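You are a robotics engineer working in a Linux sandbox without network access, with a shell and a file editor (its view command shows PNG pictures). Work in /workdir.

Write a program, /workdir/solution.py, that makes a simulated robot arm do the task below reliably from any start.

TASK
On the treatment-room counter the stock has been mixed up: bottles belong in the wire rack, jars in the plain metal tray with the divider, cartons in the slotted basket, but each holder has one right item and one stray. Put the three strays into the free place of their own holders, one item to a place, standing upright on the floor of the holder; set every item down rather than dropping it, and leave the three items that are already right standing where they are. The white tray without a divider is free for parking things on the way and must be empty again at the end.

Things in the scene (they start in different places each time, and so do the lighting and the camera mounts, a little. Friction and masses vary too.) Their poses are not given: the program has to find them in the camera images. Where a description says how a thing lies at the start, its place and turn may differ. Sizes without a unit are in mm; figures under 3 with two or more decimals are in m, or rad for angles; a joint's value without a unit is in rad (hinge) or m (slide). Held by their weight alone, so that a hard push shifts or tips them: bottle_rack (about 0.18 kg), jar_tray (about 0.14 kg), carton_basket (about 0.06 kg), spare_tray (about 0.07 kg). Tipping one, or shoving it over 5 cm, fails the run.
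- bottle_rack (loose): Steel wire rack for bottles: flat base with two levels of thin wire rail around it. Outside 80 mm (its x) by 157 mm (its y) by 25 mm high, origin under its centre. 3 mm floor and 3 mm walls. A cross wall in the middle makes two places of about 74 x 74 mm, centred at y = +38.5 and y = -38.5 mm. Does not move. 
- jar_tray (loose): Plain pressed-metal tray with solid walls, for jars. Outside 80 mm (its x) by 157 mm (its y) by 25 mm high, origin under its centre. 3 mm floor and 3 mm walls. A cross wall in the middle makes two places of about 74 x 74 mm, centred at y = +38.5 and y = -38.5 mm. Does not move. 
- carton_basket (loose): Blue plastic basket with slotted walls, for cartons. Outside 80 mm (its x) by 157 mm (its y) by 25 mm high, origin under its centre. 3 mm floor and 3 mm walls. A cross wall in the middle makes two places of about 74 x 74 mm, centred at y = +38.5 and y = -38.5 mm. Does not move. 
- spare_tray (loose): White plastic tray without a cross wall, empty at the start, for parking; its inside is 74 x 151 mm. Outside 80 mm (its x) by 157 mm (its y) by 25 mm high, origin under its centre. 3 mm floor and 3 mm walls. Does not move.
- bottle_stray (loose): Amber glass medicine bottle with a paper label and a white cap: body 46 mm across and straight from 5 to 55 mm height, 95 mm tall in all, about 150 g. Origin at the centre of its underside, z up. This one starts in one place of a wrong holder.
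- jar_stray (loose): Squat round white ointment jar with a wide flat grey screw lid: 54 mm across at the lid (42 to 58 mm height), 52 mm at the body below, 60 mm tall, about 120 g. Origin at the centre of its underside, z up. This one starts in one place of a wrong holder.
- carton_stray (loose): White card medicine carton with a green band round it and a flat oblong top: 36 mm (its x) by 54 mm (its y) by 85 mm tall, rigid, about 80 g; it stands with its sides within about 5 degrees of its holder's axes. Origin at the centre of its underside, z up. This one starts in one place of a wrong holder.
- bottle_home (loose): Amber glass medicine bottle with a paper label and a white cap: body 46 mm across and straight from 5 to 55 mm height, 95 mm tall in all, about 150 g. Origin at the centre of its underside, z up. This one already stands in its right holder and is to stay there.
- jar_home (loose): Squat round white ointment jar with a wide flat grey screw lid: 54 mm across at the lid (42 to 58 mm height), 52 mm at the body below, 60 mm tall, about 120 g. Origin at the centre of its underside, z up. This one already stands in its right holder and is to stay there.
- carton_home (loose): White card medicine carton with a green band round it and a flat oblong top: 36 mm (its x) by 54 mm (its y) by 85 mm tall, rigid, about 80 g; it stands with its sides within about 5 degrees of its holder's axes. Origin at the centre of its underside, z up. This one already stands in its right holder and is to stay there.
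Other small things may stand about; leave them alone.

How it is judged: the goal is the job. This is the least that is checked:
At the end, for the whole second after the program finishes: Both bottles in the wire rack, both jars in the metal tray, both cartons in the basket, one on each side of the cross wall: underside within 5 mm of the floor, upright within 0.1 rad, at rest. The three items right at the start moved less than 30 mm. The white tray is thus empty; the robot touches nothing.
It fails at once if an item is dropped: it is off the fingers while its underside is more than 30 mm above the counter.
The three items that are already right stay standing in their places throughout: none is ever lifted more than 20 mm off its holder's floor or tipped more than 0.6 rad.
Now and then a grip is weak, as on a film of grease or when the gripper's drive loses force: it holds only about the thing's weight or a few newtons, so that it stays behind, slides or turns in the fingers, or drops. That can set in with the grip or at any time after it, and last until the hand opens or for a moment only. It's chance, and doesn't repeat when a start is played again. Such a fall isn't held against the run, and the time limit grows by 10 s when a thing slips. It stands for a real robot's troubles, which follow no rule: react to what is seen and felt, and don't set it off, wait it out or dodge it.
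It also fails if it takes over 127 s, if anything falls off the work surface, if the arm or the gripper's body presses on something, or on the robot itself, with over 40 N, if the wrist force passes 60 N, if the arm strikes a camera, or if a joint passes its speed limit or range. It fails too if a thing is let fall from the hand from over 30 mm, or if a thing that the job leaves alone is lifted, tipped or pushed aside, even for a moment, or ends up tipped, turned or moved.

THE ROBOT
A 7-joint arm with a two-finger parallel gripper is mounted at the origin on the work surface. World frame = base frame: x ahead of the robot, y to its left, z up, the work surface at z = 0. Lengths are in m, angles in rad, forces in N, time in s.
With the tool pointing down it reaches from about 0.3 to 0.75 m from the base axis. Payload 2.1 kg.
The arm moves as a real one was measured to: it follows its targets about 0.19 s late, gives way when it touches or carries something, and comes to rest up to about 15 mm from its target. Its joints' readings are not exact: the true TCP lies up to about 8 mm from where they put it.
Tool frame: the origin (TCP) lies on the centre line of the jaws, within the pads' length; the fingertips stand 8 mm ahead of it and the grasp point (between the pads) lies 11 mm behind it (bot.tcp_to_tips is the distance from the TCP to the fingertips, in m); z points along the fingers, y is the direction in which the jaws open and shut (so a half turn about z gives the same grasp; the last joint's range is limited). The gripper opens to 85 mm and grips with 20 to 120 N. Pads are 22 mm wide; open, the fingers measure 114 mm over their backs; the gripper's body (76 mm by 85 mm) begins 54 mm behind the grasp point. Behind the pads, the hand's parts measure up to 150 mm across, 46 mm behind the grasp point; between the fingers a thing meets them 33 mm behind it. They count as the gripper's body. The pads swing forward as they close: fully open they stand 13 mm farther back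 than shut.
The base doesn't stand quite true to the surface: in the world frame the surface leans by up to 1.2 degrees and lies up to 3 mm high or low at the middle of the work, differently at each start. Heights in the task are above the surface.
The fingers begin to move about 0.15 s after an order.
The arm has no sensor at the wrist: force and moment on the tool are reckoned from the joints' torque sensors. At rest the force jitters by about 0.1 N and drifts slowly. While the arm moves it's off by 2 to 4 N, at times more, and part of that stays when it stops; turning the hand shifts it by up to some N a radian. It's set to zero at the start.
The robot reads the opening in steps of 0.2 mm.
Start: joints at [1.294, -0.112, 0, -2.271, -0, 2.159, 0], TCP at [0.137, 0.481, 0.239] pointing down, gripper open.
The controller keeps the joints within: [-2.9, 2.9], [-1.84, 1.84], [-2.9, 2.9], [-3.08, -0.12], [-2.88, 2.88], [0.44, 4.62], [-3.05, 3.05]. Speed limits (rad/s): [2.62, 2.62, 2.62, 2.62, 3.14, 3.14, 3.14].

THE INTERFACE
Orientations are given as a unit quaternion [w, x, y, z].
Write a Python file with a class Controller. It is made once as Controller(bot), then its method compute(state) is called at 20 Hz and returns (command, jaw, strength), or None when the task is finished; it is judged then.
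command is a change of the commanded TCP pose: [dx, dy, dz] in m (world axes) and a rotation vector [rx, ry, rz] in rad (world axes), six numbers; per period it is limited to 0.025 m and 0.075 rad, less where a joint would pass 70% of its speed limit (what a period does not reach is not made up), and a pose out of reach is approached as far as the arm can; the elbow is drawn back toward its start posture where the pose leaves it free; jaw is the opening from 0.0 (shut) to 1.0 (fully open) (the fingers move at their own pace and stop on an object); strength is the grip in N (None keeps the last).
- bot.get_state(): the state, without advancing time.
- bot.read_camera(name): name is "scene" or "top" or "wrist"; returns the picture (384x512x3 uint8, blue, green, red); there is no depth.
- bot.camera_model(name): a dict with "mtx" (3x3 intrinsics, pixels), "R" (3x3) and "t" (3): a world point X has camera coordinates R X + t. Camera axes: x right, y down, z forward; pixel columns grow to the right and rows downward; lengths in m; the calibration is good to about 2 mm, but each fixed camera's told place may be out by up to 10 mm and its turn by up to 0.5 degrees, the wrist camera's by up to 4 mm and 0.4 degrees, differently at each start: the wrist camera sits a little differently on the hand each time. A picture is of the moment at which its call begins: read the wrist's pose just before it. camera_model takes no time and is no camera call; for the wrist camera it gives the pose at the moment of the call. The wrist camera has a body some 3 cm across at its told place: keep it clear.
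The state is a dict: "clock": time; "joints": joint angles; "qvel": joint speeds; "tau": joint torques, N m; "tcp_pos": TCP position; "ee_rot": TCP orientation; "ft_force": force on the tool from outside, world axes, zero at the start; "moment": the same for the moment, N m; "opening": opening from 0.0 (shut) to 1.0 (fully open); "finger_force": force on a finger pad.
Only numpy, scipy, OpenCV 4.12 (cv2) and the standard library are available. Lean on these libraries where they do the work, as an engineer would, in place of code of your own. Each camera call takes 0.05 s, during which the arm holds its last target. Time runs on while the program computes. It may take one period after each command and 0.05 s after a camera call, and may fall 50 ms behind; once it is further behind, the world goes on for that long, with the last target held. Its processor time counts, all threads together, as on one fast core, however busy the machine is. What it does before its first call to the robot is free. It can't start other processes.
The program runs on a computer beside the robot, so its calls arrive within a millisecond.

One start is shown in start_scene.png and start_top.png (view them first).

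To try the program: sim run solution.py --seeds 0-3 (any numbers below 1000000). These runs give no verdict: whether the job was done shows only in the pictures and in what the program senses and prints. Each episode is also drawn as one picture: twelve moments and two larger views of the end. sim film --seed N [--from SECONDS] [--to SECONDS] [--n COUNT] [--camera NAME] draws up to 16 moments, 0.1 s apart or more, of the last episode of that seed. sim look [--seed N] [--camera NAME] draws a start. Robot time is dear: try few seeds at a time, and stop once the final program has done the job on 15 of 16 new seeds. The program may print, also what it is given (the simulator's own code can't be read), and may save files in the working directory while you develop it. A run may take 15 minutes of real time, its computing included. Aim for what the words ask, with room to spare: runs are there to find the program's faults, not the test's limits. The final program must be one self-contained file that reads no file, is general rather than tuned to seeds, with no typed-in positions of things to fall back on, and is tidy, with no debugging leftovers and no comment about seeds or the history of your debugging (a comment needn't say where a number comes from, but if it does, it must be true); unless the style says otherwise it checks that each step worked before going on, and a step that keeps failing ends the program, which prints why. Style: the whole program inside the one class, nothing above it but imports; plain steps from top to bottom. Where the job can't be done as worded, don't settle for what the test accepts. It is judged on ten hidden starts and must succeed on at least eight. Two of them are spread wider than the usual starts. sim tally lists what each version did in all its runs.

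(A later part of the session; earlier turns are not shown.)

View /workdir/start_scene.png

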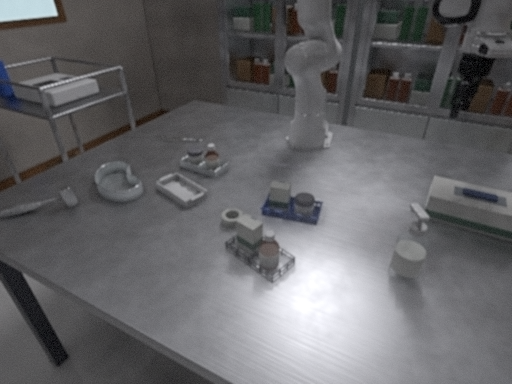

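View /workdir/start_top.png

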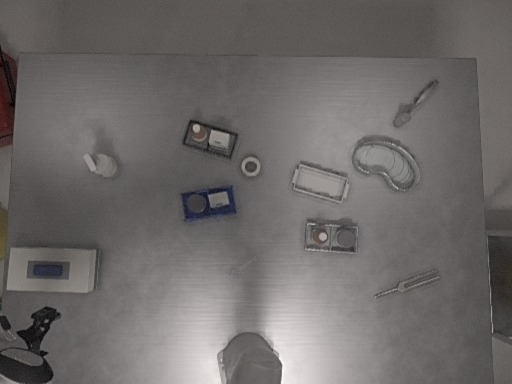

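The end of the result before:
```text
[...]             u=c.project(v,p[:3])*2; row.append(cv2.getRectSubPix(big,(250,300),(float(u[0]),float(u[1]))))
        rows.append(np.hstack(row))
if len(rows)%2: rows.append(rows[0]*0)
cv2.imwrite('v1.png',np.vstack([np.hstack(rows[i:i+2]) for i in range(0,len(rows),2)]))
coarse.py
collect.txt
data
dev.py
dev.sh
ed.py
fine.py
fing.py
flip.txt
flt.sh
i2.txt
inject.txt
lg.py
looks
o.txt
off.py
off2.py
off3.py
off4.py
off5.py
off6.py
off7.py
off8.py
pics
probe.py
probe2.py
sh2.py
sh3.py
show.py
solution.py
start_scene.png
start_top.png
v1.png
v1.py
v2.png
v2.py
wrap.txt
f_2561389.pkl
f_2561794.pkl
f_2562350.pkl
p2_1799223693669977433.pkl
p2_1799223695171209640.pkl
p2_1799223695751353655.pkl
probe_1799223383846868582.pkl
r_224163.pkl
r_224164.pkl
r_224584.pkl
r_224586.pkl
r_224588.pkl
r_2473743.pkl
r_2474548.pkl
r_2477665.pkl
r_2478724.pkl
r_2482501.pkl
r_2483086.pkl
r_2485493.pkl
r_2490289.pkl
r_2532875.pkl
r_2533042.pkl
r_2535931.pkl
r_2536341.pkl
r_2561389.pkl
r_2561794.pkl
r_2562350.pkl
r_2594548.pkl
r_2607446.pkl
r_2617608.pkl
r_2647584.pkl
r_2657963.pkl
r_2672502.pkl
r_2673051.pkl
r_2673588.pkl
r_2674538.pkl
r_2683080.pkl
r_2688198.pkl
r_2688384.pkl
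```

```bash
cd /workdir; cat > lo.py <<'E'
import pickle,glob,numpy as np,cv2
segs=[]
for f in sorted(glob.glob('data/r_2[56]*.pkl')):
    pics,log=pickle.load(open(f,'rb')); cur=[]
    for k in range(1,len(log)):
        st,p,r=log[k]; d=p-log[k-1][1]
        if r and r[1]==0 and d[2]<0 and abs(d[0])+abs(d[1])<1e-12: cur.append((st['clock'],st['tcp_pos'][2],p[2],*st['ft_force']))
        else:
            if len(cur)>3:
                cur+=[(l[0]['clock'],l[0]['tcp_pos'][2],l[1][2],*l[0]['ft_force']) for l in log[k:k+8]]
                segs.append((f,np.array(cur)))
            cur=[]
print(len(segs))
W=np.full((900,1400,3),255,np.uint8)
rng=np.random.default_rng(0)
for f,s in segs:
    c=tuple(int(x) for x in rng.integers(0,200,3))
    t=s[:,0]-s[0,0]; F=s[:,5]-s[0,5]
    cv2.polylines(W,[np.int32(np.c_[t*400,300-F*18])],False,c,1)
    t=s[:,0]-s[-8,0]; F=s[:,5]-np.median(s[:-8,5])
    cv2.polylines(W,[np.int32(np.c_[1200+t*400,750-F*18])],False,c,1)
for y in range(-5,16,5):
    for b in (300,750): cv2.line(W,(0,b-y*18),(1400,b-y*18),(0,0,255) if y==0 else (200,200,200),1)
cv2.imwrite('v1.png',W)
E
OMP_NUM_THREADS=1 python3 lo.py
```

View /workdir/v1.png

```text
63
```

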